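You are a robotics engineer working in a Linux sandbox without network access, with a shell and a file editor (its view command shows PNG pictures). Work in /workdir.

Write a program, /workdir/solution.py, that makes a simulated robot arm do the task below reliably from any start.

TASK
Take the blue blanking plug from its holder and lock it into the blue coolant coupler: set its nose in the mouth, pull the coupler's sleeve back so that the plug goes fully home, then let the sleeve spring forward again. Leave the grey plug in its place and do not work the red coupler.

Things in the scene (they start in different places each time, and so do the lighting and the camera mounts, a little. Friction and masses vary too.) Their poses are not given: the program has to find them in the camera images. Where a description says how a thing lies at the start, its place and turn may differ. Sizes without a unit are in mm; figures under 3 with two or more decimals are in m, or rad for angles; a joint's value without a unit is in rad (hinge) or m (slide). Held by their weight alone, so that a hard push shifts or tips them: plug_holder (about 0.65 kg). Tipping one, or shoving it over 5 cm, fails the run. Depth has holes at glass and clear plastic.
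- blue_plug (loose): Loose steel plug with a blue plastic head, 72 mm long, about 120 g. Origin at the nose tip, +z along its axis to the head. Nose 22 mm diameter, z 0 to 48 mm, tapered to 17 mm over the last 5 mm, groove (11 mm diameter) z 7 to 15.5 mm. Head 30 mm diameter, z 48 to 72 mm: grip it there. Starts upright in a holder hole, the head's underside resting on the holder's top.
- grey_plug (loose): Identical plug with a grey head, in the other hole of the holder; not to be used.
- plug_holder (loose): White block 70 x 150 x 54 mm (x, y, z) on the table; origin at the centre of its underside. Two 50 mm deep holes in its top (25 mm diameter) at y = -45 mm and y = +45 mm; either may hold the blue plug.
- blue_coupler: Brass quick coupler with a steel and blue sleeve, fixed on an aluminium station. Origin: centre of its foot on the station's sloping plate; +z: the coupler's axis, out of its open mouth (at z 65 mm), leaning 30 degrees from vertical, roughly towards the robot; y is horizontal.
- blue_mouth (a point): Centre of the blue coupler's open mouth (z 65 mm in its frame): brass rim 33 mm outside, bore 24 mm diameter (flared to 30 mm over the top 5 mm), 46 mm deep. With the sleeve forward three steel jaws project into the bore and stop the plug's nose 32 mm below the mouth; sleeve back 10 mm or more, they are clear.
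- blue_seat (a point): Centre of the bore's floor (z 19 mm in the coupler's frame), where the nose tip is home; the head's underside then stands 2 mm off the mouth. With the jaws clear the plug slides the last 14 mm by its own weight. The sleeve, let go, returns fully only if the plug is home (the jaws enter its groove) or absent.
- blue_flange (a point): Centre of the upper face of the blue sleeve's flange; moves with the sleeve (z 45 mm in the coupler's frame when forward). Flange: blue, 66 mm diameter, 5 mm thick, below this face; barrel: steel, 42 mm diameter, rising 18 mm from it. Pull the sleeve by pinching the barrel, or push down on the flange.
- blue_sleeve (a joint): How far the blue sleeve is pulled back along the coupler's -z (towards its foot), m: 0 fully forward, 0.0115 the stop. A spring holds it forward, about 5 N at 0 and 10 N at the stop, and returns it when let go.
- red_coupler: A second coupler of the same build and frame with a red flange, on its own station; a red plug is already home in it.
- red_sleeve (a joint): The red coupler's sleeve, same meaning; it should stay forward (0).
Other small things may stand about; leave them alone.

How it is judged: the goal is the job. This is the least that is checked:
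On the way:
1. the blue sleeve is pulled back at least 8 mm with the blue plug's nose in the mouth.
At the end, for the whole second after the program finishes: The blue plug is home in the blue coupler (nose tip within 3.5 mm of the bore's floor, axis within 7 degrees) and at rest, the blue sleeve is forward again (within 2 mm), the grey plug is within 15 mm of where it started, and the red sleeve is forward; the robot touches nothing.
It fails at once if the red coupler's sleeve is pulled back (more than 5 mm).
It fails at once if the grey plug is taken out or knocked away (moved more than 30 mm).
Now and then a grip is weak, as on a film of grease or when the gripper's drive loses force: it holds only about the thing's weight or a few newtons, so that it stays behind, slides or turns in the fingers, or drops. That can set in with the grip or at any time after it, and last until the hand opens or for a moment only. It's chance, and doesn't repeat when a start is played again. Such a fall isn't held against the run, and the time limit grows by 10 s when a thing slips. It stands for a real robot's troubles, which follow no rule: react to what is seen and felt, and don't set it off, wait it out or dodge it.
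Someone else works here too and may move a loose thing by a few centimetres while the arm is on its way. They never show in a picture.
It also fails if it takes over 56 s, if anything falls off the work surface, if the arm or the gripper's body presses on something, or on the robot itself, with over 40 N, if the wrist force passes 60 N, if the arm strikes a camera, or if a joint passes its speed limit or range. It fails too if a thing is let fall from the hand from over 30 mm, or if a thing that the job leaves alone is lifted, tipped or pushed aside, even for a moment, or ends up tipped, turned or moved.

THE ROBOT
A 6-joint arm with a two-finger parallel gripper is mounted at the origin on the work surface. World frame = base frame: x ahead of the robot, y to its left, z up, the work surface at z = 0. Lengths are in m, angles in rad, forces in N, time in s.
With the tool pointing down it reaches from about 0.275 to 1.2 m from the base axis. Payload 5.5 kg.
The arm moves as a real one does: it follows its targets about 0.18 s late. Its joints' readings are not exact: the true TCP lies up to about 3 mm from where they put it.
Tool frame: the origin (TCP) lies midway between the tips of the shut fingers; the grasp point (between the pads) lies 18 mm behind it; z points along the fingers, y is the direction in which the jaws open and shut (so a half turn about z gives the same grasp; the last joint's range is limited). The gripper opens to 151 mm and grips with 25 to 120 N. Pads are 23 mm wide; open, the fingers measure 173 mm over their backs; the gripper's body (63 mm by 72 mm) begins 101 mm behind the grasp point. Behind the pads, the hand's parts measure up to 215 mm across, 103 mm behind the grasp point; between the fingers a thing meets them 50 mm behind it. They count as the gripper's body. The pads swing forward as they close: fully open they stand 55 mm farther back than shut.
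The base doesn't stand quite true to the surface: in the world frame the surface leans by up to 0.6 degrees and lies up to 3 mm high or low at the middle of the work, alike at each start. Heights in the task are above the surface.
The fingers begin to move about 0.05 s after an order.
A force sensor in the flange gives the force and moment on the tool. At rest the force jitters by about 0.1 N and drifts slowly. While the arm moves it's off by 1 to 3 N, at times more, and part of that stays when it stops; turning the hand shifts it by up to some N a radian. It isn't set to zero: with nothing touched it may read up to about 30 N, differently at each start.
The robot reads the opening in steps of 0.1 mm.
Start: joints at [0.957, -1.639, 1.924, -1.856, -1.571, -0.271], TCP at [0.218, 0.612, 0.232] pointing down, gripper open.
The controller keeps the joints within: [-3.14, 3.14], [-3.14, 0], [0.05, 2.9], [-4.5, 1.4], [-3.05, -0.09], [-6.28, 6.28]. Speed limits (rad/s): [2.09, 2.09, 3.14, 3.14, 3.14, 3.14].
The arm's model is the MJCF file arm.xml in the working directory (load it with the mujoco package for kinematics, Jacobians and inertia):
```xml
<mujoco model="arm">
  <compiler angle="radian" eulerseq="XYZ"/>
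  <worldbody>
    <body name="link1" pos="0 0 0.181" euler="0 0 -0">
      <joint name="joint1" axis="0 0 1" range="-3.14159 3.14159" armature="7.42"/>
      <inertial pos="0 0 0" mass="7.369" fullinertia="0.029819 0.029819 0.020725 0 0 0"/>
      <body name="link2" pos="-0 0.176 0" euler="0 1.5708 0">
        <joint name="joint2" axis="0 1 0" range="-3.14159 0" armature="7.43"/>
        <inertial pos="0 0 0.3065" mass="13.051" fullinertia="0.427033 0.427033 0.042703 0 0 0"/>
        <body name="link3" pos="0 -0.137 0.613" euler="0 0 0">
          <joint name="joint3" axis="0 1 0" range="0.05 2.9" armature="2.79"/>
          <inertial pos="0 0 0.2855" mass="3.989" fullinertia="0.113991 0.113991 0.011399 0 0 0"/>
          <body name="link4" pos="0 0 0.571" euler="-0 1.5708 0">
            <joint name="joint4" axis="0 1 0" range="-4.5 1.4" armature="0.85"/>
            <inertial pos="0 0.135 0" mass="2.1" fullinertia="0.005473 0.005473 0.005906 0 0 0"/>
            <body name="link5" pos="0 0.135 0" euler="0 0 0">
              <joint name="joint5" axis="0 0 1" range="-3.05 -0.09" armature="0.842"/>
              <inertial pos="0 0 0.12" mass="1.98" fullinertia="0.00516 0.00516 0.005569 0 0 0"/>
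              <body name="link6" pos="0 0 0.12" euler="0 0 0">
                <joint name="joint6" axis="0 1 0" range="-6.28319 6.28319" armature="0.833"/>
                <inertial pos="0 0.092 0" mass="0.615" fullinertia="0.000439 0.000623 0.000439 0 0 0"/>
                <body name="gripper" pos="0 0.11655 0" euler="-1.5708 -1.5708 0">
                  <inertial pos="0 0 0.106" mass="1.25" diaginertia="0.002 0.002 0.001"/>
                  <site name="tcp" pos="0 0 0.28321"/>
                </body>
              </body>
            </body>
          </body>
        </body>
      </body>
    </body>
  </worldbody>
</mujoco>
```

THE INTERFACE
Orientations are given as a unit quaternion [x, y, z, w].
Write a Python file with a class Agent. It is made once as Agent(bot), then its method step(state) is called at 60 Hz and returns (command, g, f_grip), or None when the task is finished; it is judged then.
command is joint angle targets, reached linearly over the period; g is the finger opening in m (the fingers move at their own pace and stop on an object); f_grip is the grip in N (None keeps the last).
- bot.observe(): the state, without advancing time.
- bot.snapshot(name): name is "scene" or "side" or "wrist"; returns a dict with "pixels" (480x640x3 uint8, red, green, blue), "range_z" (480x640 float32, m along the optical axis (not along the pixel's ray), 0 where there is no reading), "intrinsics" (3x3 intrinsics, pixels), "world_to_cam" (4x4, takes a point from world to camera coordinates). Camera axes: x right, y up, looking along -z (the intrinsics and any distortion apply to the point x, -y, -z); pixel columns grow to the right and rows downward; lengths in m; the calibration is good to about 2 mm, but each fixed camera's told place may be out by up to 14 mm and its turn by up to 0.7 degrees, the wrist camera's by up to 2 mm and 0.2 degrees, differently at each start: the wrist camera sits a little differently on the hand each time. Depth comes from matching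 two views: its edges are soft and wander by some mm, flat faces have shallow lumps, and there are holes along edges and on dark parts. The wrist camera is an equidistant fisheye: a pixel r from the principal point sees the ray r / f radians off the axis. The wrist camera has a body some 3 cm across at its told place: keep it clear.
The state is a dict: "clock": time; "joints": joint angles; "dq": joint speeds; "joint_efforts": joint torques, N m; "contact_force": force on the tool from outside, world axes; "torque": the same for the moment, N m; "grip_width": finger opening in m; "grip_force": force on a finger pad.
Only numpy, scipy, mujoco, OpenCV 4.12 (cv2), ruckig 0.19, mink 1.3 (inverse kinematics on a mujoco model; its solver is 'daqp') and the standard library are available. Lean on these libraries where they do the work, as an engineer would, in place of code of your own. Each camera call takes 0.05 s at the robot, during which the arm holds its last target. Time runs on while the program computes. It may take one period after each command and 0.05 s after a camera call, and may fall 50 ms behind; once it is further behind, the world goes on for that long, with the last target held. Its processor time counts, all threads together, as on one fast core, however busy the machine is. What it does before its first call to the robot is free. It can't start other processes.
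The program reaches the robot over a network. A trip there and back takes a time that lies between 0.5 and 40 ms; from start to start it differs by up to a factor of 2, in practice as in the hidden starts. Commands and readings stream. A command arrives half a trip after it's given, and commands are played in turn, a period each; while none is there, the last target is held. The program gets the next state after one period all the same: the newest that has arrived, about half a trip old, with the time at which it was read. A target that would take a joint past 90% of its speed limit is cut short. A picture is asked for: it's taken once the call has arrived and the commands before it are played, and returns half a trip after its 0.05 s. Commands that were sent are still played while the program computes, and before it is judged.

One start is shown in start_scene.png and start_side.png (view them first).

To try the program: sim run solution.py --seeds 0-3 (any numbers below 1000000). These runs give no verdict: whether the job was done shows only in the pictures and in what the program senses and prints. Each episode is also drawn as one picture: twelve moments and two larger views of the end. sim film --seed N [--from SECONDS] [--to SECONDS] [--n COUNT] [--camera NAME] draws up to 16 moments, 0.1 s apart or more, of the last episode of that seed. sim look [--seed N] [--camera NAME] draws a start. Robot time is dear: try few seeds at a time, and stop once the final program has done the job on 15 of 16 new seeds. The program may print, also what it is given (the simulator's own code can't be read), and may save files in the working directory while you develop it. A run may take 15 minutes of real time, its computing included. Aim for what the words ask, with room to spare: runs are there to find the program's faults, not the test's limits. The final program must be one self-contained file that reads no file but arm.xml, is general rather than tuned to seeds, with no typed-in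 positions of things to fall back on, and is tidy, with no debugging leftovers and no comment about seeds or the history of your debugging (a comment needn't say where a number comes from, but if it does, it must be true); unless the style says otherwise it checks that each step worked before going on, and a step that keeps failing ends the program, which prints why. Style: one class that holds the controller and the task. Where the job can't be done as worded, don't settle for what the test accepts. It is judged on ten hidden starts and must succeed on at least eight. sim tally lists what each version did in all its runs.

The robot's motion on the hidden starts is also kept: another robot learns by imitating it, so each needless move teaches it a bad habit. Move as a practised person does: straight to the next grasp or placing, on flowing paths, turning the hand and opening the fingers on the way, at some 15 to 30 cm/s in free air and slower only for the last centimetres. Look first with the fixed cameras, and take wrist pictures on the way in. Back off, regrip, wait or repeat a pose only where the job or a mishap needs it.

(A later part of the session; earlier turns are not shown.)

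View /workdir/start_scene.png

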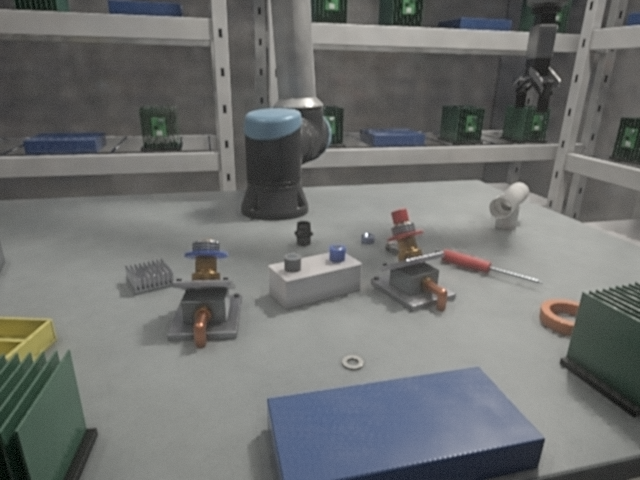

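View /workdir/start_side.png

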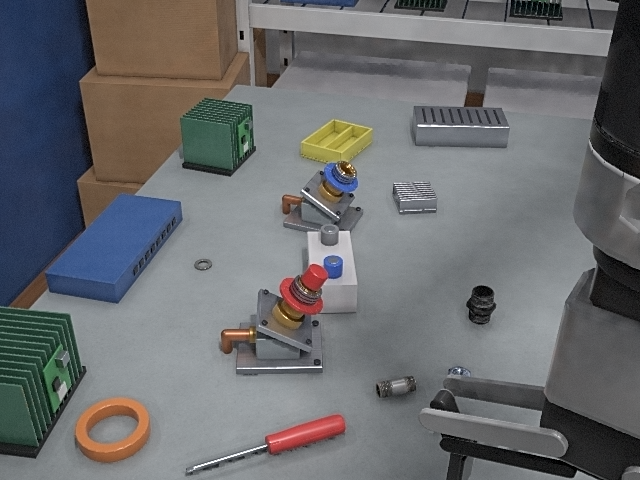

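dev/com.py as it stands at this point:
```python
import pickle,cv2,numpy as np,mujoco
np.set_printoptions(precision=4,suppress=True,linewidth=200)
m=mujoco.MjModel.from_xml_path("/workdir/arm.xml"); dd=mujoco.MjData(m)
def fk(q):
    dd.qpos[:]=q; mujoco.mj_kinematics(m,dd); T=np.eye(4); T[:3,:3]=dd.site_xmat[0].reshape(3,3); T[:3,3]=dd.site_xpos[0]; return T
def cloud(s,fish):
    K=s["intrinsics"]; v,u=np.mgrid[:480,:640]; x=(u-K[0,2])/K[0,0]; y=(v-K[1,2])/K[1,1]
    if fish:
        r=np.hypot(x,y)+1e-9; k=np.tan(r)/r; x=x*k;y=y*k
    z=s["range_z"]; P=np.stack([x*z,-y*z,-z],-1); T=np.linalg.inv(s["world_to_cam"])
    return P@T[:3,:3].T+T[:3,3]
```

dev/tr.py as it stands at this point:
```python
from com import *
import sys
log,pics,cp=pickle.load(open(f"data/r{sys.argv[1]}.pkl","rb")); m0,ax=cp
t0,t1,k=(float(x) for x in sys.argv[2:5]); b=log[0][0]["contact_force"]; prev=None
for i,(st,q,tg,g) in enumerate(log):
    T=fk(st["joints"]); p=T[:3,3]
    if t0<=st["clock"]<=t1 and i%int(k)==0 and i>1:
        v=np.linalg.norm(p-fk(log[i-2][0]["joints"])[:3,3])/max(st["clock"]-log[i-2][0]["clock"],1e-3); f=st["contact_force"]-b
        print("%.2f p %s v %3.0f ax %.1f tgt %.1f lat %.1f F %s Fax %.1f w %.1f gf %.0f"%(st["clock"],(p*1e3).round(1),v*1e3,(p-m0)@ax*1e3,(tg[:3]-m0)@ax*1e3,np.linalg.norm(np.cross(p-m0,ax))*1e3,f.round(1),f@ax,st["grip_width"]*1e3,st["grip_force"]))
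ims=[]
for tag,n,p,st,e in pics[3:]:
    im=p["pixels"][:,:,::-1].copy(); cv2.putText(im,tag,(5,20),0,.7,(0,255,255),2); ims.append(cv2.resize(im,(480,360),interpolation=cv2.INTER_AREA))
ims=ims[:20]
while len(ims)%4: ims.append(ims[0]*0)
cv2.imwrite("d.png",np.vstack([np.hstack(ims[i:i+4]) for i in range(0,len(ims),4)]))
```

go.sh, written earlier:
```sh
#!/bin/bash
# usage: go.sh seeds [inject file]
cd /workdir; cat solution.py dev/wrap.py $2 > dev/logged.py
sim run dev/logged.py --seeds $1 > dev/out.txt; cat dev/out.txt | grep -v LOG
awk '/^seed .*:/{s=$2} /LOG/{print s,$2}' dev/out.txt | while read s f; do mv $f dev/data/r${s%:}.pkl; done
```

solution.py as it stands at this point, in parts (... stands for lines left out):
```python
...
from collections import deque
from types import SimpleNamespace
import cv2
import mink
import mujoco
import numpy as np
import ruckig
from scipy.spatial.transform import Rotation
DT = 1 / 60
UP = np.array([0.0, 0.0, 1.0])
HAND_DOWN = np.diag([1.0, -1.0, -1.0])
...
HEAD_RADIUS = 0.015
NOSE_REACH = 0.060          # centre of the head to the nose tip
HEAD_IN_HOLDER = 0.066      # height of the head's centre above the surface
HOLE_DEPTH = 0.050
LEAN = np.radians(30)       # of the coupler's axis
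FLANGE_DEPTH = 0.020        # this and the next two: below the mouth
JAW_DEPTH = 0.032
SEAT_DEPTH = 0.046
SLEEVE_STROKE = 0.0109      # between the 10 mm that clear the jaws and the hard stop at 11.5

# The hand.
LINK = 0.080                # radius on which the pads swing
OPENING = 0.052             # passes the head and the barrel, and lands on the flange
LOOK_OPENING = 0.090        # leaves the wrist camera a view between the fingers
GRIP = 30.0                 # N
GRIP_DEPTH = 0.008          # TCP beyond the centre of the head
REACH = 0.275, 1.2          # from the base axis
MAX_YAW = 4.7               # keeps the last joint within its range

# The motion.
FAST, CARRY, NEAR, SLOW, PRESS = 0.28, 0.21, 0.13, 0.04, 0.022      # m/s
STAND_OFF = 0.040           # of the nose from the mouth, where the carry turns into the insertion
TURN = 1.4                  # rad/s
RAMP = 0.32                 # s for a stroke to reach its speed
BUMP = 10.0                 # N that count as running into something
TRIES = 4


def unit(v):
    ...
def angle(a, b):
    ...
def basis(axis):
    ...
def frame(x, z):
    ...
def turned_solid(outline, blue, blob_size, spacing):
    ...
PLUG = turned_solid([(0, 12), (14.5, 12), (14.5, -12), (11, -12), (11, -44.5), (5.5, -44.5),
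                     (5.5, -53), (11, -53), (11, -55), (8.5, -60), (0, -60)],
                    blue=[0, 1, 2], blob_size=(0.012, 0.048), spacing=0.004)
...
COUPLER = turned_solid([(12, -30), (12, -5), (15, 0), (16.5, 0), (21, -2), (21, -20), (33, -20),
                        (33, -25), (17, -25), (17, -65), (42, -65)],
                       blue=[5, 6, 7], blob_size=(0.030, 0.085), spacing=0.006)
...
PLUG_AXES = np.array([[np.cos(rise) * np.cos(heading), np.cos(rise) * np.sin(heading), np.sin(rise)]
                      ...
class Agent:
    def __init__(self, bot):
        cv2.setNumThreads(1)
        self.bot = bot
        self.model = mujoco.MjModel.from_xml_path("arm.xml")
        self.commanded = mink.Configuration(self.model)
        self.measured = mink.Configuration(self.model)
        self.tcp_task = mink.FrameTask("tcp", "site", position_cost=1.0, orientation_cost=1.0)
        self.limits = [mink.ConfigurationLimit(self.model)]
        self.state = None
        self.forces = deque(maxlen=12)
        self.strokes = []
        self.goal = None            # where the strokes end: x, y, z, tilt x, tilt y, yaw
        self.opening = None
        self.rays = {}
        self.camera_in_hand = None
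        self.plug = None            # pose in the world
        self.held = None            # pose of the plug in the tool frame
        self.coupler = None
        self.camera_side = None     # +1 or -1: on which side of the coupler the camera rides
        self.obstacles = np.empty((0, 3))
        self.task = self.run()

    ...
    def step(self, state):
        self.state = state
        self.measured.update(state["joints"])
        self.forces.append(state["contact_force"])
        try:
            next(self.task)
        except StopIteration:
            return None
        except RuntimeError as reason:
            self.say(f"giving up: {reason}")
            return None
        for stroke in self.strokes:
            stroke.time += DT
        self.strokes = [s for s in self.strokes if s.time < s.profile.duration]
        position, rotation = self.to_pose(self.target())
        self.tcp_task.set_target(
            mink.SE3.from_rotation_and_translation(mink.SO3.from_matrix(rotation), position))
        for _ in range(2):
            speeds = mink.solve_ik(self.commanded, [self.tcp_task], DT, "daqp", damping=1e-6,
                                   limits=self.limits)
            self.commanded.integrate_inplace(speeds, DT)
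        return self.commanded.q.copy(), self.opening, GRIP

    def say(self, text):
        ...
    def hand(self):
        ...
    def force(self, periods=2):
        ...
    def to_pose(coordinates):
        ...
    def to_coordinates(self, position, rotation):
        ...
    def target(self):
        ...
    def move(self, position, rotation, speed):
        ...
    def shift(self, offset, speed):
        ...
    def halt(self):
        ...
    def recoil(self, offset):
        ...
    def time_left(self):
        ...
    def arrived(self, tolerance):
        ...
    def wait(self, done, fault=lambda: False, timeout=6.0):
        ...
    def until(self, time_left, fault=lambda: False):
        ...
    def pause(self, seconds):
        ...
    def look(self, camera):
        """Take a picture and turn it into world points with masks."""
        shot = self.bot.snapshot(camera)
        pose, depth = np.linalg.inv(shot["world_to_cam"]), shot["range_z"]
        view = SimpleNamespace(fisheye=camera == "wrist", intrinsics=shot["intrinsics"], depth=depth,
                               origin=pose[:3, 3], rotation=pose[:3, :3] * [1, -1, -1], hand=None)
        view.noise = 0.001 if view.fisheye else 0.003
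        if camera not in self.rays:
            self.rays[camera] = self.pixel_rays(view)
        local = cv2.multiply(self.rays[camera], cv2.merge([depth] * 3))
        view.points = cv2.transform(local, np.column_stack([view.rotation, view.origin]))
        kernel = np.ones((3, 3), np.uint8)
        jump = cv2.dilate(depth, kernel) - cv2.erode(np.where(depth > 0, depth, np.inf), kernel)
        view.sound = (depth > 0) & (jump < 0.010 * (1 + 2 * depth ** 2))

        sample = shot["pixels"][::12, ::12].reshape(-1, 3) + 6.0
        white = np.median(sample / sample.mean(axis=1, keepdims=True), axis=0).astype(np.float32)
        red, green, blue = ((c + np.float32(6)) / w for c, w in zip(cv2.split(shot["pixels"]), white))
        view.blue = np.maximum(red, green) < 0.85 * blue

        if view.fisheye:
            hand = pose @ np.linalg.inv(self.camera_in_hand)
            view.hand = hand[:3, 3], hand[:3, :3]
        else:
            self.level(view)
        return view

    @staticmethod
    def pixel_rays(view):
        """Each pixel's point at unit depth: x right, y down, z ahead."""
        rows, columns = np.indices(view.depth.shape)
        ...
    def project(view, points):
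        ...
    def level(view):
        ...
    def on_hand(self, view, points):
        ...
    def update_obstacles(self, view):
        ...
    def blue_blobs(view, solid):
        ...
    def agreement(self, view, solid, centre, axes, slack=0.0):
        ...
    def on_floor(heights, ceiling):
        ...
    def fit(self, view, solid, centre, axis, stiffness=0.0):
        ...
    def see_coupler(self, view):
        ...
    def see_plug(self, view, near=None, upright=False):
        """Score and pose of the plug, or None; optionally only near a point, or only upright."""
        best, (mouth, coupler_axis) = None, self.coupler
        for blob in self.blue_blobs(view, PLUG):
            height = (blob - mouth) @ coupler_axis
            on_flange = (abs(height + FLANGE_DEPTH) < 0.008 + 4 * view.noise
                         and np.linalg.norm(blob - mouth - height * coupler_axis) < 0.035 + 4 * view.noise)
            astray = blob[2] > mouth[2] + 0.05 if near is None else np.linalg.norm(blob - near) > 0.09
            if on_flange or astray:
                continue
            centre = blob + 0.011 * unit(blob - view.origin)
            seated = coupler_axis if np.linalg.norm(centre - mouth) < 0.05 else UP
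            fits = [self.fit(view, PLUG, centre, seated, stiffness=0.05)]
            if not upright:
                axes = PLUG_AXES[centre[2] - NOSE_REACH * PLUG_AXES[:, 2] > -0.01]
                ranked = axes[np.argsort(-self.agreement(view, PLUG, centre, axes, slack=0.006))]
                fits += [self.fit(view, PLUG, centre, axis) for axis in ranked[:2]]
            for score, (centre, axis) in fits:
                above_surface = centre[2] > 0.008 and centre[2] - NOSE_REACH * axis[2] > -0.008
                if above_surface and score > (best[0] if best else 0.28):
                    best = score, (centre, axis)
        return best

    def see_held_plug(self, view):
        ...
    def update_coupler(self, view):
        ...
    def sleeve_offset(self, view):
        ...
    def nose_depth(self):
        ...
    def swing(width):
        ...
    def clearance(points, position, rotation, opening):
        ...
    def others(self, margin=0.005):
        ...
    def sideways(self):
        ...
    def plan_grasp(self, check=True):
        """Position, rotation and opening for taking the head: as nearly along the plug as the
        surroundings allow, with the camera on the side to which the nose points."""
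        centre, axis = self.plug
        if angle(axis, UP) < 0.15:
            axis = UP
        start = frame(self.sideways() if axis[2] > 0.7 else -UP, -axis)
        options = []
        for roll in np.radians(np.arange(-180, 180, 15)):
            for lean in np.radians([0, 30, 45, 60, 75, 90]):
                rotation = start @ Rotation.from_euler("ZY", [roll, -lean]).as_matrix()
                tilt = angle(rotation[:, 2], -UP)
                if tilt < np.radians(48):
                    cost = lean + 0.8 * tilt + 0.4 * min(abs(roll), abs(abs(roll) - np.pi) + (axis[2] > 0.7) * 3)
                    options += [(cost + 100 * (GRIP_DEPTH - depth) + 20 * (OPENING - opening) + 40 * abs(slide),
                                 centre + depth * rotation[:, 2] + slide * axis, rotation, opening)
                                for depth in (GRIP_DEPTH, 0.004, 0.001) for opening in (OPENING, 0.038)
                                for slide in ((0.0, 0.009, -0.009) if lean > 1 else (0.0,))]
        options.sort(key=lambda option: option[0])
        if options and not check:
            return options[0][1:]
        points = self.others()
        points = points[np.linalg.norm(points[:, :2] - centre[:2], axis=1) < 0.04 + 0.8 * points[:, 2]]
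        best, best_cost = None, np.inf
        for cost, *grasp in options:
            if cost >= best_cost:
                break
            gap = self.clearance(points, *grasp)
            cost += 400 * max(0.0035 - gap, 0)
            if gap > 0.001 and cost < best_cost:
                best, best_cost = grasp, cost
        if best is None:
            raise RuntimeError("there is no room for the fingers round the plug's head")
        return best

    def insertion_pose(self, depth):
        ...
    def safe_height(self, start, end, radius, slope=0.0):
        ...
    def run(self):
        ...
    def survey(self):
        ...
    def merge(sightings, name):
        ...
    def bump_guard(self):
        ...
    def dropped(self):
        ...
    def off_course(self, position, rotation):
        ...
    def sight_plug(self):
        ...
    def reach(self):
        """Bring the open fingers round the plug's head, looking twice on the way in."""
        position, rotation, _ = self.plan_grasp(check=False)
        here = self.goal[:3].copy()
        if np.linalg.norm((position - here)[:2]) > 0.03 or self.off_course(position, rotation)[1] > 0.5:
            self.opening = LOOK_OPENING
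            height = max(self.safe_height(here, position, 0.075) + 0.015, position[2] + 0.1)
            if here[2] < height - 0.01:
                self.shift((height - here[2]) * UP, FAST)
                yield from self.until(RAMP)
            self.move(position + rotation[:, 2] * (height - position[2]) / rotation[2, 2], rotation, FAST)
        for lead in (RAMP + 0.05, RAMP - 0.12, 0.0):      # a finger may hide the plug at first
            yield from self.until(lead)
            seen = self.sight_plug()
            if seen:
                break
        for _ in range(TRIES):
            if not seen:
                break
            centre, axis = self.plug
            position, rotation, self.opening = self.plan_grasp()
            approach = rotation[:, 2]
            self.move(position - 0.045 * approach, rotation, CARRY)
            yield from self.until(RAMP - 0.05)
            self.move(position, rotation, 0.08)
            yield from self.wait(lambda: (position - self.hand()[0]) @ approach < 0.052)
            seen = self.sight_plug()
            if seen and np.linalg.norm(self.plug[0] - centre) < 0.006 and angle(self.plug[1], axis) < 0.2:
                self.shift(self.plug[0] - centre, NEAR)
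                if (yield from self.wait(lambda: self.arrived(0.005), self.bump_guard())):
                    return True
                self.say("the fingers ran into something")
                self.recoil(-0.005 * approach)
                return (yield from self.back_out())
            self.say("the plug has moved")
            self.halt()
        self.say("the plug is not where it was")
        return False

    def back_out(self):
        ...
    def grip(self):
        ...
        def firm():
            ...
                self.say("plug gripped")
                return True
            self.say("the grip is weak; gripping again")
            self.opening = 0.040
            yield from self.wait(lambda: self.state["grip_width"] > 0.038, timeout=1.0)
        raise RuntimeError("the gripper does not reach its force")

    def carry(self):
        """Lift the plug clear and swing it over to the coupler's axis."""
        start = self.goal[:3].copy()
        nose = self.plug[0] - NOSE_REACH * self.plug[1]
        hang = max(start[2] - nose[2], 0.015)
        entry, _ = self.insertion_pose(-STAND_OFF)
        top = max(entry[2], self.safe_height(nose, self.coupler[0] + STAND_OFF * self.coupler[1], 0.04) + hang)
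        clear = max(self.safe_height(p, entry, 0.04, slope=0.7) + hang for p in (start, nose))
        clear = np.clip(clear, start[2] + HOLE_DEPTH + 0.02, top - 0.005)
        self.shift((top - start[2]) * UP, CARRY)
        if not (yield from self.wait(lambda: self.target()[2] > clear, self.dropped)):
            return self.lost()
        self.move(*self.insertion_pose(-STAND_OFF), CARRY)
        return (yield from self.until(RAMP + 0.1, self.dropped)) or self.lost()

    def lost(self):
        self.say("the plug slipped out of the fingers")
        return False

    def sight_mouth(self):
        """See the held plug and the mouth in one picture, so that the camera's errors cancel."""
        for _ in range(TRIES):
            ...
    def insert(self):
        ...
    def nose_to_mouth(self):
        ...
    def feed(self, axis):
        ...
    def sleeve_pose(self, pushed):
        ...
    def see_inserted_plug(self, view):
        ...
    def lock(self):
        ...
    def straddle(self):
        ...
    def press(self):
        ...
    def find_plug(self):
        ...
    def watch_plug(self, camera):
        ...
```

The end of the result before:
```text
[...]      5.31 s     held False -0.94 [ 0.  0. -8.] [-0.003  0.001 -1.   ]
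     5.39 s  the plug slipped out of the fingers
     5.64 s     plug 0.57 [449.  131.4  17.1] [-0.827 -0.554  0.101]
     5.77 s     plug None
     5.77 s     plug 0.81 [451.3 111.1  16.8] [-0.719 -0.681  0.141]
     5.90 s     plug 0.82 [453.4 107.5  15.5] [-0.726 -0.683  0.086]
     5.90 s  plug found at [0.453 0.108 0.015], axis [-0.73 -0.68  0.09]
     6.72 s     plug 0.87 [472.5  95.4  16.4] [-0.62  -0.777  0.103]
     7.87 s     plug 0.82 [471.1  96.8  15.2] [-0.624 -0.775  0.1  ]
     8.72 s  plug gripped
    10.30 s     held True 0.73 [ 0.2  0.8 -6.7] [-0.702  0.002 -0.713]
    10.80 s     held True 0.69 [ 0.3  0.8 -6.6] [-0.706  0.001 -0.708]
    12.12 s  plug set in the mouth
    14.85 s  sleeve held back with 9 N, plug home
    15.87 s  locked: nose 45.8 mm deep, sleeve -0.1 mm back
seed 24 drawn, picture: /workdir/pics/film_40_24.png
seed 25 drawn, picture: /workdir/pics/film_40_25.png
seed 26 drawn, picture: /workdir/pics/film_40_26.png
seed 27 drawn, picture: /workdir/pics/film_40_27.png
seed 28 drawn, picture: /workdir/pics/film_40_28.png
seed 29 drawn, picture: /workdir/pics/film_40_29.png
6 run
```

```bash
cd /workdir/dev; cat > js.py <<'E'
from com import *
import sys
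for i in sys.argv[1:]:
    log,pics,cp=pickle.load(open(f"data/r{i}.pkl","rb")); q=np.array([l[0]["joints"] for l in log]); dq=abs(np.array([l[0]["dq"] for l in log]))/[2.09,2.09,3.14,3.14,3.14,3.14]
    k=dq.max(1).argmax(); print(i,"peak",dq[k].round(2),"t",round(log[k][0]["clock"],2),"q",q[k].round(2),"min",q.min(0).round(2),"max",q.max(0).round(2), "ikerr %.1f"%(1e3*max(np.linalg.norm(fk(l[1])[:3,3]-l[2][:3]) for l in log)))
E
python js.py 20 21 22 24 25 26 27 28 29 12 15; cd ..; sim film --seed 29 --from 5 --to 14 --n 16 --camera scene
```

```text
20 peak [0.31 0.13 0.02 0.23 0.05 0.7 ] t 8.28 q [-1.44 -2.07  2.51 -2.04 -0.94 -1.02] min [-1.62 -2.13  1.64 -2.68 -1.85 -1.63] max [ 0.96 -1.23  2.54 -1.47 -0.92  1.84] ikerr 0.0
21 peak [0.01 0.39 0.36 0.47 0.06 0.23] t 13.53 q [-0.03 -1.58  1.98 -1.62 -1.45  0.57] min [-0.32 -1.89  1.39 -2.87 -1.81 -2.4 ] max [ 0.96 -0.95  2.4  -0.93 -1.37  2.48] ikerr 0.0
22 peak [0.29 0.32 0.16 0.22 0.22 0.52] t 6.92 q [-0.26 -1.7   2.14 -2.01 -1.76  1.68] min [-0.9  -1.98  1.74 -2.67 -1.97 -0.88] max [ 0.96 -1.32  2.48 -1.47 -1.14  2.41] ikerr 0.0
24 peak [0.17 0.43 0.29 0.42 0.17 0.17] t 15.58 q [-0.5  -1.45  1.89 -1.69 -1.74 -0.49] min [-0.92 -2.15  1.62 -2.69 -1.87 -0.86] max [ 0.96 -1.17  2.54 -1.22 -1.16  3.54] ikerr 0.0
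25 peak [0.09 0.29 0.35 0.59 0.09 0.04] t 17.85 q [-0.27 -1.65  2.18 -2.31 -1.53 -0.19] min [-0.45 -2.02  1.59 -2.91 -2.12 -4.36] max [ 0.96 -1.21  2.43 -1.36 -1.43 -0.11] ikerr 0.0
26 peak [0.22 0.12 0.07 0.08 0.15 0.55] t 7.23 q [ 0.22 -1.9   2.4  -2.47 -1.79 -0.7 ] min [-0.3  -2.1   1.92 -2.9  -2.23 -2.05] max [ 0.96 -1.34  2.55 -1.71 -1.47  1.98] ikerr 0.0
27 peak [0.25 0.01 0.02 0.2  0.05 0.64] t 7.76 q [-1.31 -2.1   2.49 -2.05 -1.02 -0.3 ] min [-1.69 -2.12  1.92 -2.72 -1.67 -2.24] max [ 0.96 -1.54  2.59 -1.61 -0.93  1.36] ikerr 0.0
28 peak [0.16 0.14 0.07 0.09 0.1  0.54] t 7.92 q [ 0.38 -1.89  2.34 -2.31 -1.92 -0.38] min [-0.42 -2.05  1.92 -2.83 -2.22 -1.83] max [ 0.96 -1.38  2.5  -1.67 -1.48  2.12] ikerr 0.0
29 peak [0.89 0.41 0.03 0.53 0.29 0.42] t 6.72 q [-0.55 -2.47  2.58 -1.94 -1.19 -1.62] min [-1.3  -2.62  1.92 -2.85 -1.79 -2.22] max [ 0.96 -1.6   2.77 -1.28 -0.9   0.39] ikerr 0.0
12 peak [0.27 0.21 0.21 0.34 0.13 0.1 ] t 5.49 q [-0.49 -1.95  2.34 -2.3  -1.47  1.28] min [-0.6  -2.    1.92 -2.89 -1.57 -0.27] max [ 0.96 -1.63  2.51 -1.86 -1.38  1.41] ikerr 0.0
15 peak [0.27 0.12 0.13 0.25 0.12 0.16] t 5.38 q [ 0.07 -1.76  2.15 -2.15 -1.64 -1.22] min [-0.07 -1.8   1.92 -2.84 -1.86 -1.42] max [ 0.96 -1.55  2.37 -1.86 -1.57 -0.27] ikerr 0.0
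picture: /workdir/pics/part_0_29.png
```

View /workdir/pics/part_0_29.png

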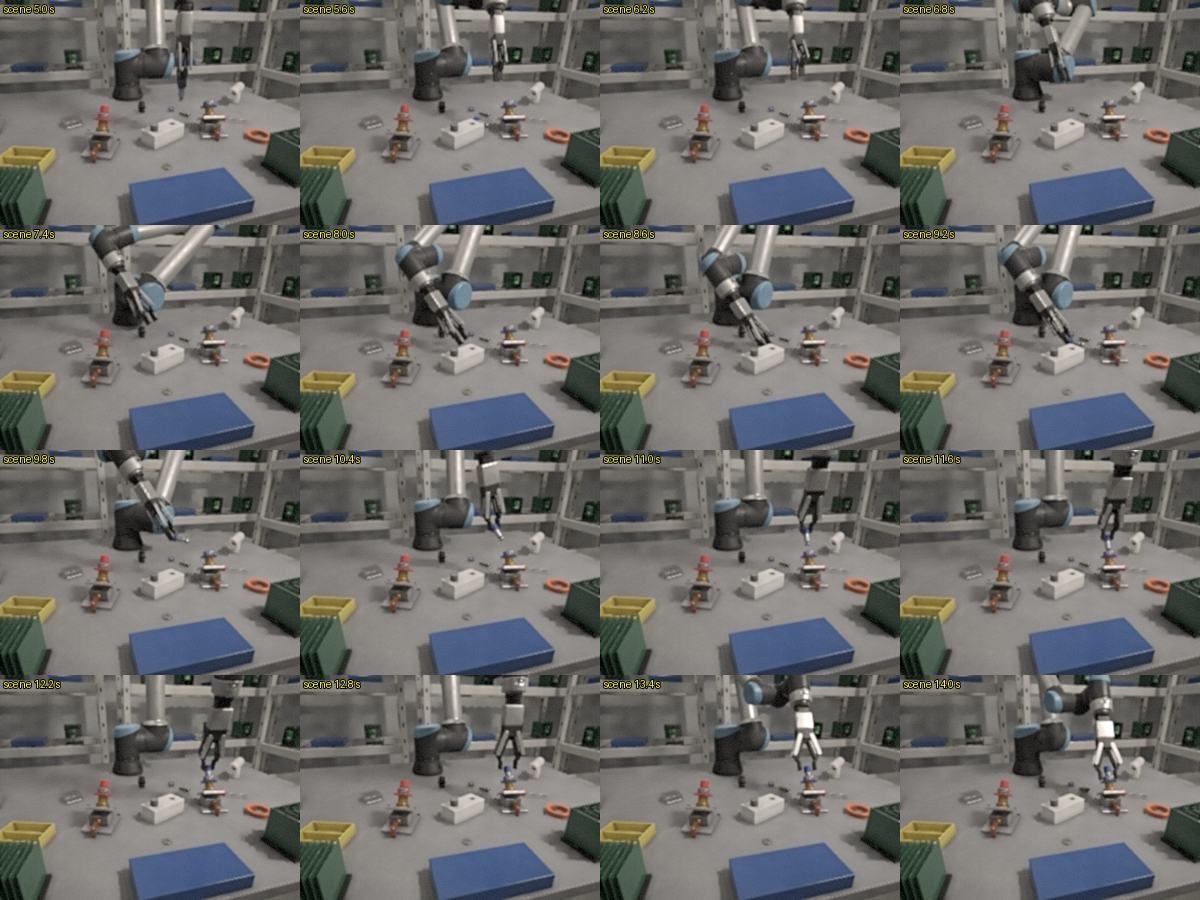

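```bash
cd /workdir; python - <<'E'
s=open("solution.py").read()
s=s.replace("""            stroke.time += DT
""","""            stroke.time += self.pace * DT
""")
s=s.replace("""        for _ in range(2):
            speeds""","""        before = self.commanded.q.copy()
        for _ in range(2):
            speeds""")
s=s.replace("""        return self.commanded.q.copy(), self.opening, GRIP
""","""        load = np.max(abs(self.commanded.q - before) / DT / JOINT_SPEEDS) / self.pace
        self.pace = np.clip(0.6 / max(load, 0.6), 0.2, self.pace + 0.05)
        return self.commanded.q.copy(), self.opening, GRIP
""")
s=s.replace("""        self.strokes = []
        self.goal = None ""","""        self.strokes = []
        self.pace = 1.0             # slows the strokes where a joint would near its speed limit
        self.goal = None """)
s=s.replace("""# The hand.
""","""# The robot.
JOINT_SPEEDS = np.array([2.09, 2.09, 3.14, 3.14, 3.14, 3.14])
HAND_LENGTH = 0.40          # TCP to the centre of the wrist
""")
s=s.replace("""                if tilt < np.radians(48):
""","""                wrist = centre - (HAND_LENGTH + LOOK_DISTANCE) * rotation[:, 2]
                if tilt < np.radians(48) and np.linalg.norm(wrist[:2]) > REACH[0]:
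""")
s=s.replace("""STAND_OFF = 0.040 ""","""LOOK_DISTANCE = 0.10        # of the fingertips from a grasp, where the way in turns down to it
STAND_OFF = 0.040 """)
s=s.replace("""            height = max(self.safe_height(here, position, 0.075) + 0.015, position[2] + 0.1)
            if here[2] < height - 0.01:
                self.shift((height - here[2]) * UP, FAST)
                yield from self.until(RAMP)
            self.move(position + rotation[:, 2] * (height - position[2]) / rotation[2, 2], rotation, FAST)
""","""            above = position - LOOK_DISTANCE * rotation[:, 2]
            above[2] = max(above[2], self.safe_height(here, above, 0.075) + 0.015)
            if here[2] < above[2] - 0.01:
                self.shift((above[2] - here[2]) * UP, FAST)
                yield from self.until(RAMP)
            self.move(above, rotation, FAST)
""")
a=s.index("    def carry(self"); b=s.index("    def lost(self")
s=s[:a]+'''    def carry(self):
        """Lift the plug clear and swing it over towards the coupler's axis."""
        start, rotation = self.to_pose(self.goal)
        nose = self.plug[0] - NOSE_REACH * self.plug[1]
        entry, aligned = self.insertion_pose(-STAND_OFF)
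        entry[2] = max(entry[2], self.safe_height(nose, entry, 0.04) + NOSE_REACH - GRIP_DEPTH)
        hang = max(start[2] - nose[2], HEAD_RADIUS)
        clear = max(self.safe_height(p, entry, 0.04, slope=0.7) + hang for p in (start, nose))
        clear = np.clip(clear, start[2] + HOLE_DEPTH + 0.02, entry[2] - 0.005)
        self.shift((entry[2] - start[2]) * UP, CARRY)
        self.shift(-0.04 * rotation[:, 2] * [1, 1, 0], NEAR)      # a slanting hand leaves as it came
        if not (yield from self.wait(lambda: self.target()[2] > clear, self.dropped)):
            return self.lost()
        self.move(entry, aligned, CARRY)
        return (yield from self.until(RAMP + 0.1, self.dropped)) or self.lost()

'''+s[b:]
s=s.replace("""            self.level(view)
        return view
""","""            self.level(view)
            if camera in self.first_blue:       # what was blue at the start is not a fallen plug
                view.blue &= ~self.first_blue[camera]
            else:
                self.first_blue[camera] = cv2.dilate(view.blue.view(np.uint8), np.ones((11, 11), np.uint8)) > 0
        return view
""")
s=s.replace("        self.rays = {}\n","        self.rays = {}\n        self.first_blue = {}\n")
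s=s.replace("""                fits += [self.fit(view, PLUG, centre, axis) for axis in ranked[:2]]
""","""                loose = [self.fit(view, PLUG, centre, axis) for axis in ranked[:2]]
                fits += [found for found in loose if found[0] > 0.4]
""")
open("solution.py","w").write(s)
E
cat > dev/faults.py <<'E'
_B=Agent
class Agent(_B):
    """moved holder (early and late, by faking the estimates), brief loosening, and a wrong mouth"""
    t0=None; n=0; m=0
    def survey(s):
        super().survey(); s.u=abs(s.state["contact_force"][0])*7.3%1
        a=s.u*6.28*3; s.d=np.array([np.cos(a),np.sin(a),0]); s.plug=(s.plug[0]+0.04*s.d,s.plug[1]); print("u",s.u,s.d)
    def sight_plug(s):
        r=super().sight_plug()
        if r:
            s.n+=1
            if s.n==1: s.plug=(s.plug[0]+0.03*s.d,s.plug[1])
        return r
    def sight_mouth(s):
        r=yield from super().sight_mouth(); s.m+=1
        if s.m<=2: s.coupler=(s.coupler[0]+S_ERR(s)*unit(np.cross(s.coupler[1],s.d)),s.coupler[1]); print("err",S_ERR(s))
        return r
    def inject(s,r):
        t=s.state["clock"]
        if s.t0 is None and s.held is not None: s.t0=t+0.75
        if s.t0 is not None and s.t0<t<s.t0+0.045: return r[0],0.031,r[2]
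        return r
def S_ERR(s): return 0.002+0.011*s.u
E
dev/go.sh 30-33 dev/faults.py | grep -v "coupler \|inserted"; cd dev; python js.py 30 31 32 33
```

```text
seed 30: ran (15.67 s)
  peaks (forces smoothed over 0.04 s; joint_speed as a share of its limit): {'wrist_N': 45.73, 'joint_speed': 0.43}
  printed:
     0.00 s  plug at [ 0.474 -0.14   0.065], mouth at [0.512 0.179 0.116]
    u 0.8402989095216178 [-0.99241209 -0.12295625  0.        ]
     2.97 s     plug 0.42 [ 465.2 -149.4   64. ] [-0.003 -0.001  1.   ]
     4.05 s     plug 0.55 [ 465.2 -150.1   64. ] [-0.    -0.002  1.   ]
     4.05 s  the plug has moved
     4.91 s     plug 0.53 [ 465.5 -149.5   64. ] [-0.    -0.001  1.   ]
     6.08 s  plug gripped
     8.03 s     held True 0.56 [ 0.2  0.9 -4.8] [ 0.007 -0.005 -1.   ]
    err 0.011243288004737796
     8.47 s     held True 0.52 [ 0.2  0.6 -4.8] [ 0.008 -0.012 -1.   ]
    err 0.011243288004737796
     9.25 s  the nose met the rim; backing off to aim again
     9.57 s     held True 0.51 [ 0.3  0.4 -4.9] [ 0.011  0.006 -1.   ]
     9.57 s  the plug has shifted; aiming again
     9.81 s     held True 0.53 [ 0.3  0.7 -4.9] [ 0.011  0.009 -1.   ]
    11.47 s  plug set in the mouth
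    13.32 s  sleeve held back with 8 N, plug home
    14.32 s  locked: nose 45.7 mm deep, sleeve -0.2 mm back
seed 31: ran (13.74 s)
  peaks (forces smoothed over 0.04 s; joint_speed as a share of its limit): {'wrist_N': 13.09, 'joint_speed': 0.37}
  printed:
     0.00 s  plug at [ 0.445 -0.065  0.064], mouth at [ 0.56  -0.216  0.116]
    u 0.13285574996959326 [-0.80293681  0.59606415  0.        ]
     2.58 s     plug 0.47 [446.9 -64.1  65.5] [ 0.    -0.002  1.   ]
     3.33 s     plug 0.53 [448.5 -63.5  64.9] [-0.002  0.002  1.   ]
     3.33 s  the plug has moved
     3.83 s     plug 0.53 [448.2 -63.4  64.8] [-0.001  0.001  1.   ]
     5.00 s  plug gripped
     6.20 s     held True 0.51 [-1.6  2.5 -4.8] [ 0.009 -0.018 -1.   ]
    err 0.003461413249665526
     6.73 s     held True 0.50 [-1.8  2.3 -4.7] [ 0.01  -0.017 -1.   ]
    err 0.003461413249665526
     8.05 s  plug set in the mouth
    11.41 s  sleeve held back with 6 N, plug home
    12.38 s  locked: nose 45.6 mm deep, sleeve -0.2 mm back
seed 32: ran (15.82 s)
  peaks (forces smoothed over 0.04 s; joint_speed as a share of its limit): {'wrist_N': 13.26, 'joint_speed': 0.44}
  printed:
     0.00 s  plug at [0.512 0.052 0.066], mouth at [ 0.542 -0.164  0.116]
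    u 0.4330323854158067 [-0.29967169  0.95404239  0.        ]
     2.27 s     plug 0.48 [514.9  47.5  66.5] [-0.001 -0.     1.   ]
     2.97 s     plug 0.54 [513.9  48.2  66. ] [-0.002  0.002  1.   ]
     2.97 s  the plug has moved
     3.25 s     plug 0.52 [513.7  48.3  66.1] [-0.003  0.003  1.   ]
     4.42 s  plug gripped
     4.89 s  the plug slipped out of the fingers
     5.14 s     plug 0.49 [512.9  47.8  65.7] [-0.     0.001  1.   ]
     5.28 s     plug 0.47 [513.2  48.1  65.7] [-0.001  0.003  1.   ]
     5.28 s  plug found at [0.513 0.048 0.066], axis [-0.  0.  1.]
     5.28 s     plug 0.48 [513.   47.9  65.8] [-0.     0.002  1.   ]
     5.82 s     plug 0.49 [513.3  47.8  65.7] [-0.002  0.003  1.   ]
     6.73 s  plug gripped
     8.20 s     held True 0.49 [-0.3  0.  -7.3] [ 0.005  0.004 -1.   ]
    err 0.006763356239573874
     8.72 s     held True 0.55 [-0.2  0.4 -7.2] [ 0.006  0.004 -1.   ]
    err 0.006763356239573874
     9.38 s  the nose met the rim; backing off to aim again
     9.70 s     held True 0.49 [-0.2  0.  -7.3] [ 0.011  0.014 -1.   ]
     9.70 s  the plug has shifted; aiming again
     9.93 s     held True 0.52 [-0.3  0.2 -7.3] [ 0.008  0.002 -1.   ]
    11.62 s  plug set in the mouth
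    13.44 s  sleeve held back with 8 N, plug home
    14.46 s  locked: nose 45.7 mm deep, sleeve -0.1 mm back
seed 33: ran (14.07 s)
  peaks (forces smoothed over 0.04 s; joint_speed as a share of its limit): {'wrist_N': 47.83, 'joint_speed': 0.35}
  printed:
     0.00 s  plug at [0.413 0.041 0.066], mouth at [ 0.518 -0.256  0.116]
    u 0.5983170539994971 [ 0.27320095 -0.96195698  0.        ]
     2.44 s     plug 0.45 [418.6  36.2  66.1] [-0.  0.  1.]
     3.12 s     plug 0.52 [417.3  38.2  65.1] [0.002 0.001 1.   ]
     3.12 s  the plug has moved
     3.42 s     plug 0.52 [417.4  38.6  65.2] [-0.     0.002  1.   ]
     4.59 s  plug gripped
     6.39 s     held True 0.43 [-0.4  1.1 -4.8] [-0.002 -0.021 -1.   ]
    err 0.008581487593994467
     6.96 s     held True 0.43 [-0.5  1.1 -4.7] [-0.    -0.008 -1.   ]
    err 0.008581487593994467
     7.59 s  the nose met the rim; backing off to aim again
     7.91 s     held True 0.43 [-0.3  1.1 -4.8] [ 0.007 -0.008 -1.   ]
     7.91 s  the plug has shifted; aiming again
     8.16 s     plug None
     8.16 s     held True 0.39 [-0.7  1.3 -4.7] [ 0.001 -0.013 -1.   ]
     9.82 s  plug set in the mouth
    11.69 s  sleeve held back with 9 N, plug home
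    12.71 s  locked: nose 45.9 mm deep, sleeve -0.2 mm back
seed 30 drawn, picture: /workdir/pics/film_44_30.png
seed 31 drawn, picture: /workdir/pics/film_44_31.png
seed 32 drawn, picture: /workdir/pics/film_44_32.png
seed 33 drawn, picture: /workdir/pics/film_44_33.png
4 run
30 peak [0.01 0.04 0.03 0.06 0.   0.43] t 3.85 q [-0.72 -1.93  2.35 -1.99 -1.57 -1.72] min [-0.72 -2.31  1.92 -2.83 -1.57 -2.34] max [ 0.96 -1.64  2.66 -1.75 -1.4  -0.27] ikerr 0.0
31 peak [0.03 0.1  0.05 0.11 0.   0.36] t 3.17 q [-0.53 -2.03  2.39 -1.93 -1.57  0.74] min [-1.06 -2.15  1.92 -2.67 -1.57 -0.27] max [ 0.96 -1.64  2.55 -1.78 -1.12  1.02] ikerr 0.0
32 peak [0.44 0.13 0.08 0.02 0.18 0.27] t 8.2 q [-0.74 -2.1   2.38 -2.03 -1.31  0.64] min [-1.1  -2.15  1.92 -2.5  -1.57 -0.27] max [ 0.96 -1.64  2.55 -1.86 -1.07  1.16] ikerr 0.0
33 peak [0.35 0.06 0.04 0.   0.   0.17] t 2.02 q [ 0.11 -2.08  2.32 -1.8  -1.57  0.79] min [-1.17 -2.24  1.92 -2.67 -1.57 -0.27] max [ 0.96 -1.64  2.58 -1.8  -1.12  1.37] ikerr 0.0
```

```bash
cd /workdir/dev; grep -A30 "^seed 31:" out.txt | grep inserted; python tr.py 31 7.2 11.5 4; python tr.py 33 7.4 8 1
```

```text
     8.43 s     inserted 0.03162079614118456 sleeve 0.00015348309505548371
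    10.01 s     inserted 0.03513423054684638 sleeve 0.005511394763121607
    10.17 s     inserted 0.03528010190699302 sleeve 0.005578084904876188
    10.32 s     inserted 0.03531956756852944 sleeve 0.005672075453329546
    10.48 s     inserted 0.03556520418971834 sleeve 0.005887638422317144
    10.63 s     inserted 0.035845272686727964 sleeve 0.006079441058729863
    10.78 s     inserted 0.036070527117517986 sleeve 0.0062667663212198285
    10.95 s     inserted 0.036303146193528965 sleeve 0.006355166687920275
    11.10 s     inserted 0.036920626798823034 sleeve 0.006672759724296585
7.23 p [ 530.8 -217.1  165. ] v  46 ax 60.6 tgt 52.5 lat 2.9 F [-1.8 -3.1 -1.9] Fax -0.8 w 27.6 gf 32
7.30 p [ 532.2 -217.1  162.5] v  42 ax 57.7 tgt 49.9 lat 2.9 F [-2.8 -3.2 -1.7] Fax -0.2 w 27.6 gf 32
7.37 p [ 533.6 -217.2  160.1] v  41 ax 55.0 tgt 47.2 lat 2.9 F [-2.9 -2.8 -1.4] Fax 0.1 w 27.6 gf 32
7.43 p [ 534.9 -217.2  157.8] v  40 ax 52.3 tgt 44.5 lat 2.9 F [-2.8 -3.3 -1.4] Fax 0.1 w 27.6 gf 32
7.50 p [ 536.3 -217.2  155.6] v  39 ax 49.6 tgt 41.9 lat 2.9 F [-2.4 -1.3 -0.2] Fax 1.0 w 27.6 gf 32
7.57 p [ 537.9 -217.3  153.5] v  38 ax 47.1 tgt 39.2 lat 3.2 F [-0.9  0.2  3.4] Fax 3.4 w 27.6 gf 32
7.63 p [ 539.5 -217.4  151.6] v  39 ax 44.6 tgt 36.5 lat 3.6 F [ 1.9 -0.1  2.3] Fax 1.0 w 27.6 gf 32
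7.70 p [ 540.9 -217.4  149.3] v  40 ax 41.9 tgt 33.9 lat 3.6 F [ 1.9 -0.   1.5] Fax 0.3 w 27.6 gf 32
7.77 p [ 542.3 -217.3  147. ] v  40 ax 39.2 tgt 31.2 lat 3.6 F [ 1.8 -0.3  1.9] Fax 0.8 w 27.6 gf 32
7.83 p [ 543.6 -217.3  144.7] v  40 ax 36.6 tgt 28.9 lat 3.6 F [ 1.2 -0.1  1.2] Fax 0.5 w 27.6 gf 32
7.90 p [ 545.1 -217.5  142.6] v  36 ax 34.1 tgt 27.3 lat 3.9 F [2.2 0.3 1.9] Fax 0.6 w 27.6 gf 32
7.97 p [ 546.4 -217.3  140.6] v  35 ax 31.6 tgt 26.6 lat 3.8 F [3.2 0.9 3.5] Fax 1.4 w 27.6 gf 32
8.03 p [ 547.4 -217.3  138.9] v  27 ax 29.7 tgt 26.5 lat 3.9 F [3.  1.5 3.4] Fax 1.4 w 27.6 gf 32
8.10 p [ 548.2 -217.2  137.8] v  18 ax 28.3 tgt 26.3 lat 3.9 F [2.6 1.5 2.6] Fax 1.0 w 27.6 gf 32
8.17 p [ 548.2 -217.3  136.7] v  19 ax 27.4 tgt 24.8 lat 3.5 F [-3.3 -2.2 -0.9] Fax 0.9 w 35.3 gf 0
8.23 p [ 548.4 -217.3  136. ] v  12 ax 26.6 tgt 21.2 lat 3.3 F [-3.3 -2.2 -0.3] Fax 1.4 w 46.0 gf 0
8.30 p [ 549.1 -217.3  134.9] v  22 ax 25.4 tgt 15.7 lat 3.3 F [-3.6 -2.6 -0. ] Fax 1.7 w 51.9 gf 0
8.37 p [ 550.2 -217.3  132.7] v  42 ax 22.9 tgt 9.2 lat 3.2 F [-3.7 -2.9 -0.2] Fax 1.6 w 52.0 gf 0
8.43 p [ 552.  -217.3  129.2] v  64 ax 19.0 tgt 2.5 lat 3.0 F [-3.4 -3.2  0.1] Fax 1.8 w 52.0 gf 0
8.56 p [ 555.8 -217.   121. ] v  66 ax 10.0 tgt -4.1 lat 2.2 F [-3.3 -2.6 -0.1] Fax 1.5 w 52.0 gf 0
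8.62 p [ 557.8 -217.   117.1] v  68 ax 5.6 tgt -10.3 lat 1.9 F [-3.  -3.5 -0.9] Fax 0.7 w 52.0 gf 0
8.69 p [ 560.1 -216.9  112.6] v  79 ax 0.6 tgt -15.1 lat 1.6 F [-3.6 -3.  -0.7] Fax 1.2 w 52.0 gf 0
8.76 p [ 562.5 -216.8  107.7] v  82 ax -4.9 tgt -18.1 lat 1.1 F [-2.9 -3.4 -1. ] Fax 0.5 w 52.0 gf 0
8.82 p [ 564.7 -216.7  103.2] v  71 ax -9.8 tgt -19.9 lat 0.8 F [-2.  -3.2  0.7] Fax 1.5 w 52.0 gf 1
8.89 p [ 566.6 -216.7   99.8] v  55 ax -13.7 tgt -21.3 lat 0.7 F [-2.1 -2.9  2.6] Fax 3.2 w 52.0 gf 1
8.96 p [ 568.1 -216.7   97.3] v  40 ax -16.6 tgt -22.6 lat 0.7 F [-2.4 -3.3  3. ] Fax 3.7 w 52.0 gf 1
9.03 p [ 569.2 -216.8   95.4] v  31 ax -18.8 tgt -23.5 lat 0.7 F [-1.9 -3.   3.4] Fax 3.8 w 52.0 gf 1
9.09 p [ 570.  -216.8   93.9] v  24 ax -20.5 tgt -24.0 lat 0.7 F [-1.8 -3.4  3.2] Fax 3.6 w 52.0 gf 1
9.16 p [ 570.7 -216.8   92.8] v  18 ax -21.8 tgt -24.3 lat 0.7 F [-1.4 -3.   3.5] Fax 3.7 w 52.0 gf 2
9.22 p [ 571.1 -216.8   92.1] v  11 ax -22.7 tgt -24.7 lat 0.8 F [-1.2 -2.8  3.4] Fax 3.5 w 52.0 gf 2
9.29 p [ 571.5 -216.8   91.6] v   9 ax -23.3 tgt -25.4 lat 0.8 F [-1.1 -2.6  3.5] Fax 3.6 w 52.0 gf 2
9.36 p [ 571.8 -216.8   91.1] v   8 ax -23.9 tgt -26.6 lat 0.8 F [-1.3 -2.6  3.7] Fax 3.8 w 52.0 gf 2
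9.43 p [ 572.1 -216.9   90.5] v  11 ax -24.6 tgt -28.0 lat 0.8 F [-2.7 -2.2  4.7] Fax 5.4 w 52.0 gf 2
9.49 p [ 572.6 -216.9   89.7] v  15 ax -25.5 tgt -29.2 lat 0.8 F [-3.3 -2.4  5.2] Fax 6.2 w 52.0 gf 2
9.56 p [ 573.1 -216.9   88.7] v  17 ax -26.6 tgt -29.9 lat 0.7 F [-3.7 -1.9  5.4] Fax 6.5 w 52.0 gf 3
9.62 p [ 573.6 -216.9   87.8] v  16 ax -27.7 tgt -30.2 lat 0.7 F [-3.8 -1.8  5.1] Fax 6.3 w 52.0 gf 3
9.69 p [ 574.1 -216.9   87.1] v  12 ax -28.5 tgt -30.2 lat 0.8 F [-4.1 -1.3  5.3] Fax 6.7 w 52.0 gf 3
9.76 p [ 574.4 -216.9   86.5] v   8 ax -29.2 tgt -30.2 lat 0.8 F [-3.9 -1.5  5.6] Fax 6.8 w 52.0 gf 3
9.82 p [ 574.6 -216.9   86.2] v   5 ax -29.5 tgt -30.2 lat 0.8 F [-2.6 -1.7  5.2] Fax 5.8 w 52.0 gf 3
9.89 p [ 574.7 -216.9   86.1] v   2 ax -29.7 tgt -30.2 lat 0.8 F [-3.2 -1.2  5.2] Fax 6.1 w 52.0 gf 3
9.96 p [ 574.8 -216.9   86. ] v   1 ax -29.8 tgt -30.2 lat 0.8 F [-3.7 -1.2  5.2] Fax 6.3 w 52.0 gf 3
10.08 p [ 574.8 -216.9   85.9] v   0 ax -29.9 tgt -30.2 lat 0.8 F [-3.3 -1.4  5.2] Fax 6.1 w 52.0 gf 3
10.15 p [ 574.8 -216.9   85.9] v   0 ax -29.9 tgt -30.4 lat 0.8 F [-3.3 -1.5  5.2] Fax 6.1 w 52.0 gf 3
10.28 p [ 574.8 -216.9   85.9] v   1 ax -29.9 tgt -30.5 lat 0.8 F [-3.6 -1.2  5.4] Fax 6.5 w 52.0 gf 3
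10.40 p [ 574.9 -216.9   85.8] v   1 ax -30.1 tgt -30.6 lat 0.8 F [-3.5 -1.2  5.2] Fax 6.2 w 52.0 gf 3
10.47 p [ 574.9 -216.9   85.7] v   1 ax -30.1 tgt -30.8 lat 0.8 F [-3.5 -1.3  5.5] Fax 6.5 w 52.0 gf 3
10.60 p [ 575.  -216.9   85.6] v   1 ax -30.3 tgt -30.9 lat 0.8 F [-3.9 -1.1  5.3] Fax 6.5 w 52.0 gf 3
10.73 p [ 575.1 -216.9   85.4] v   1 ax -30.5 tgt -31.0 lat 0.8 F [-3.7 -1.1  5.4] Fax 6.5 w 52.0 gf 3
10.87 p [ 575.2 -216.9   85.3] v   1 ax -30.6 tgt -31.2 lat 0.8 F [-3.8 -1.2  5.6] Fax 6.7 w 52.0 gf 3
10.93 p [ 575.2 -216.9   85.2] v   1 ax -30.7 tgt -31.4 lat 0.8 F [-3.7 -1.1  5.5] Fax 6.6 w 52.0 gf 3
11.07 p [ 575.3 -216.9   85. ] v   1 ax -30.9 tgt -31.5 lat 0.8 F [-3.3 -1.5  5. ] Fax 5.9 w 52.0 gf 3
11.20 p [ 575.4 -216.9   84.9] v   1 ax -31.1 tgt -31.6 lat 0.8 F [-3.5 -1.2  5.2] Fax 6.2 w 52.0 gf 3
11.32 p [ 575.5 -216.9   84.8] v   1 ax -31.2 tgt -31.8 lat 0.8 F [-2.8 -1.4  4.8] Fax 5.5 w 52.0 gf 3
11.39 p [ 575.5 -216.9   84.7] v   1 ax -31.3 tgt -32.0 lat 0.8 F [-4.2 -0.9  6.4] Fax 7.7 w 52.0 gf 4
7.41 p [ 500.4 -250.5  172.5] v  48 ax 62.4 tgt 54.1 lat 9.4 F [-0.4 -1.3 -1.2] Fax -1.0 w 27.6 gf 32
7.42 p [ 500.8 -250.6  171.8] v  47 ax 61.6 tgt 53.5 lat 9.4 F [-0.5 -1.4 -1.6] Fax -1.2 w 27.6 gf 32
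7.44 p [ 501.2 -250.6  171.2] v  45 ax 60.9 tgt 52.8 lat 9.4 F [-0.5 -1.5 -2.4] Fax -2.0 w 27.6 gf 32
7.46 p [ 501.6 -250.7  170.6] v  44 ax 60.1 tgt 52.1 lat 9.4 F [-0.5 -1.2 -2.4] Fax -1.9 w 27.6 gf 32
7.47 p [ 502.  -250.7  170. ] v  44 ax 59.4 tgt 51.5 lat 9.5 F [-0.4 -0.9 -2. ] Fax -1.6 w 27.6 gf 32
7.49 p [ 502.3 -250.8  169.3] v  43 ax 58.7 tgt 50.8 lat 9.5 F [-0.2 -1.2 -1.8] Fax -1.5 w 27.6 gf 32
7.51 p [ 502.7 -250.8  168.7] v  42 ax 58.0 tgt 50.1 lat 9.5 F [-0.1 -1.2 -2.1] Fax -1.8 w 27.6 gf 32
7.53 p [ 503.  -250.9  168.1] v  42 ax 57.3 tgt 49.5 lat 9.5 F [-0.3 -1.7 -2. ] Fax -1.7 w 27.6 gf 32
7.54 p [ 503.4 -250.9  167.6] v  41 ax 56.6 tgt 48.8 lat 9.5 F [-0.2 -1.6 -1.9] Fax -1.7 w 27.6 gf 32
7.56 p [ 503.7 -251.   167. ] v  41 ax 55.9 tgt 48.1 lat 9.5 F [-0.4 -1.4 -1.4] Fax -1.2 w 27.6 gf 32
7.58 p [ 504.  -251.   166.4] v  41 ax 55.2 tgt 47.5 lat 9.5 F [-2.8 -0.1  1.7] Fax 2.9 w 27.6 gf 32
7.59 p [ 504.4 -251.2  165.9] v  39 ax 54.6 tgt 57.6 lat 9.5 F [-19.5   1.2  20.3] Fax 27.3 w 27.6 gf 35
7.61 p [ 504.8 -251.6  165.7] v  34 ax 54.3 tgt 57.7 lat 9.7 F [-31.2   2.8  33.2] Fax 44.4 w 27.7 gf 37
7.62 p [ 505.1 -252.2  165.6] v  38 ax 54.0 tgt 57.7 lat 10.0 F [-41.8   4.   41.7] Fax 57.1 w 27.7 gf 38
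7.64 p [ 505.4 -252.7  165.7] v  39 ax 53.8 tgt 57.9 lat 10.3 F [-43.3   4.5  46.9] Fax 62.3 w 27.7 gf 39
7.66 p [ 505.6 -253.1  165.9] v  32 ax 53.9 tgt 58.1 lat 10.5 F [-32.9   2.4  36.4] Fax 48.0 w 27.7 gf 37
7.67 p [ 505.6 -253.2  166.2] v  19 ax 54.1 tgt 58.4 lat 10.7 F [-21.6   1.5  25.2] Fax 32.6 w 27.6 gf 36
7.69 p [ 505.5 -253.   166.3] v  14 ax 54.3 tgt 58.9 lat 10.7 F [-12.9   1.1  16.4] Fax 20.6 w 27.6 gf 34
7.71 p [ 505.4 -252.7  166.5] v  19 ax 54.5 tgt 59.6 lat 10.6 F [-5.3 -0.3  9.3] Fax 10.7 w 27.6 gf 33
7.72 p [ 505.2 -252.3  166.6] v  24 ax 54.8 tgt 60.4 lat 10.5 F [-1.3 -0.9  3.3] Fax 3.5 w 27.6 gf 32
7.74 p [ 504.9 -252.   166.7] v  26 ax 55.0 tgt 61.4 lat 10.3 F [-0.  -1.  -0.6] Fax -0.6 w 27.6 gf 32
7.76 p [ 504.5 -251.7  166.7] v  28 ax 55.3 tgt 62.6 lat 10.0 F [-0.  -1.2 -2.5] Fax -2.2 w 27.6 gf 32
7.78 p [ 504.2 -251.4  166.9] v  28 ax 55.6 tgt 63.9 lat 9.8 F [ 0.2 -0.6 -2.2] Fax -2.1 w 27.6 gf 32
7.79 p [ 503.8 -251.2  167.1] v  27 ax 56.0 tgt 65.4 lat 9.6 F [ 0.  -1.3 -2.4] Fax -2.2 w 27.6 gf 32
7.81 p [ 503.5 -251.1  167.4] v  29 ax 56.5 tgt 67.1 lat 9.5 F [ 0.  -0.8 -2.1] Fax -1.9 w 27.6 gf 32
7.83 p [ 503.1 -250.9  167.9] v  32 ax 57.0 tgt 68.9 lat 9.4 F [ 0.  -1.2 -2.6] Fax -2.3 w 27.6 gf 32
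7.84 p [ 502.8 -250.9  168.4] v  36 ax 57.6 tgt 70.8 lat 9.4 F [ 0.  -1.3 -2.7] Fax -2.4 w 27.6 gf 32
7.86 p [ 502.4 -250.8  169. ] v  41 ax 58.4 tgt 72.7 lat 9.4 F [ 0.4 -1.4 -2.7] Fax -2.7 w 27.6 gf 32
7.88 p [ 502.  -250.7  169.7] v  46 ax 59.2 tgt 74.8 lat 9.3 F [ 0.8 -1.5 -2.8] Fax -2.9 w 27.6 gf 32
7.89 p [ 501.5 -250.6  170.5] v  52 ax 60.1 tgt 76.8 lat 9.3 F [ 0.8 -1.1 -2.4] Fax -2.5 w 27.6 gf 32
7.91 p [ 501.  -250.5  171.4] v  58 ax 61.1 tgt 76.8 lat 9.3 F [ 0.3 -0.9 -2.2] Fax -2.1 w 27.6 gf 32
7.99 p [ 497.9 -250.1  176.9] v  73 ax 67.4 tgt 76.8 lat 9.3 F [-0.1 -1.8 -1.6] Fax -1.4 w 27.6 gf 32
```

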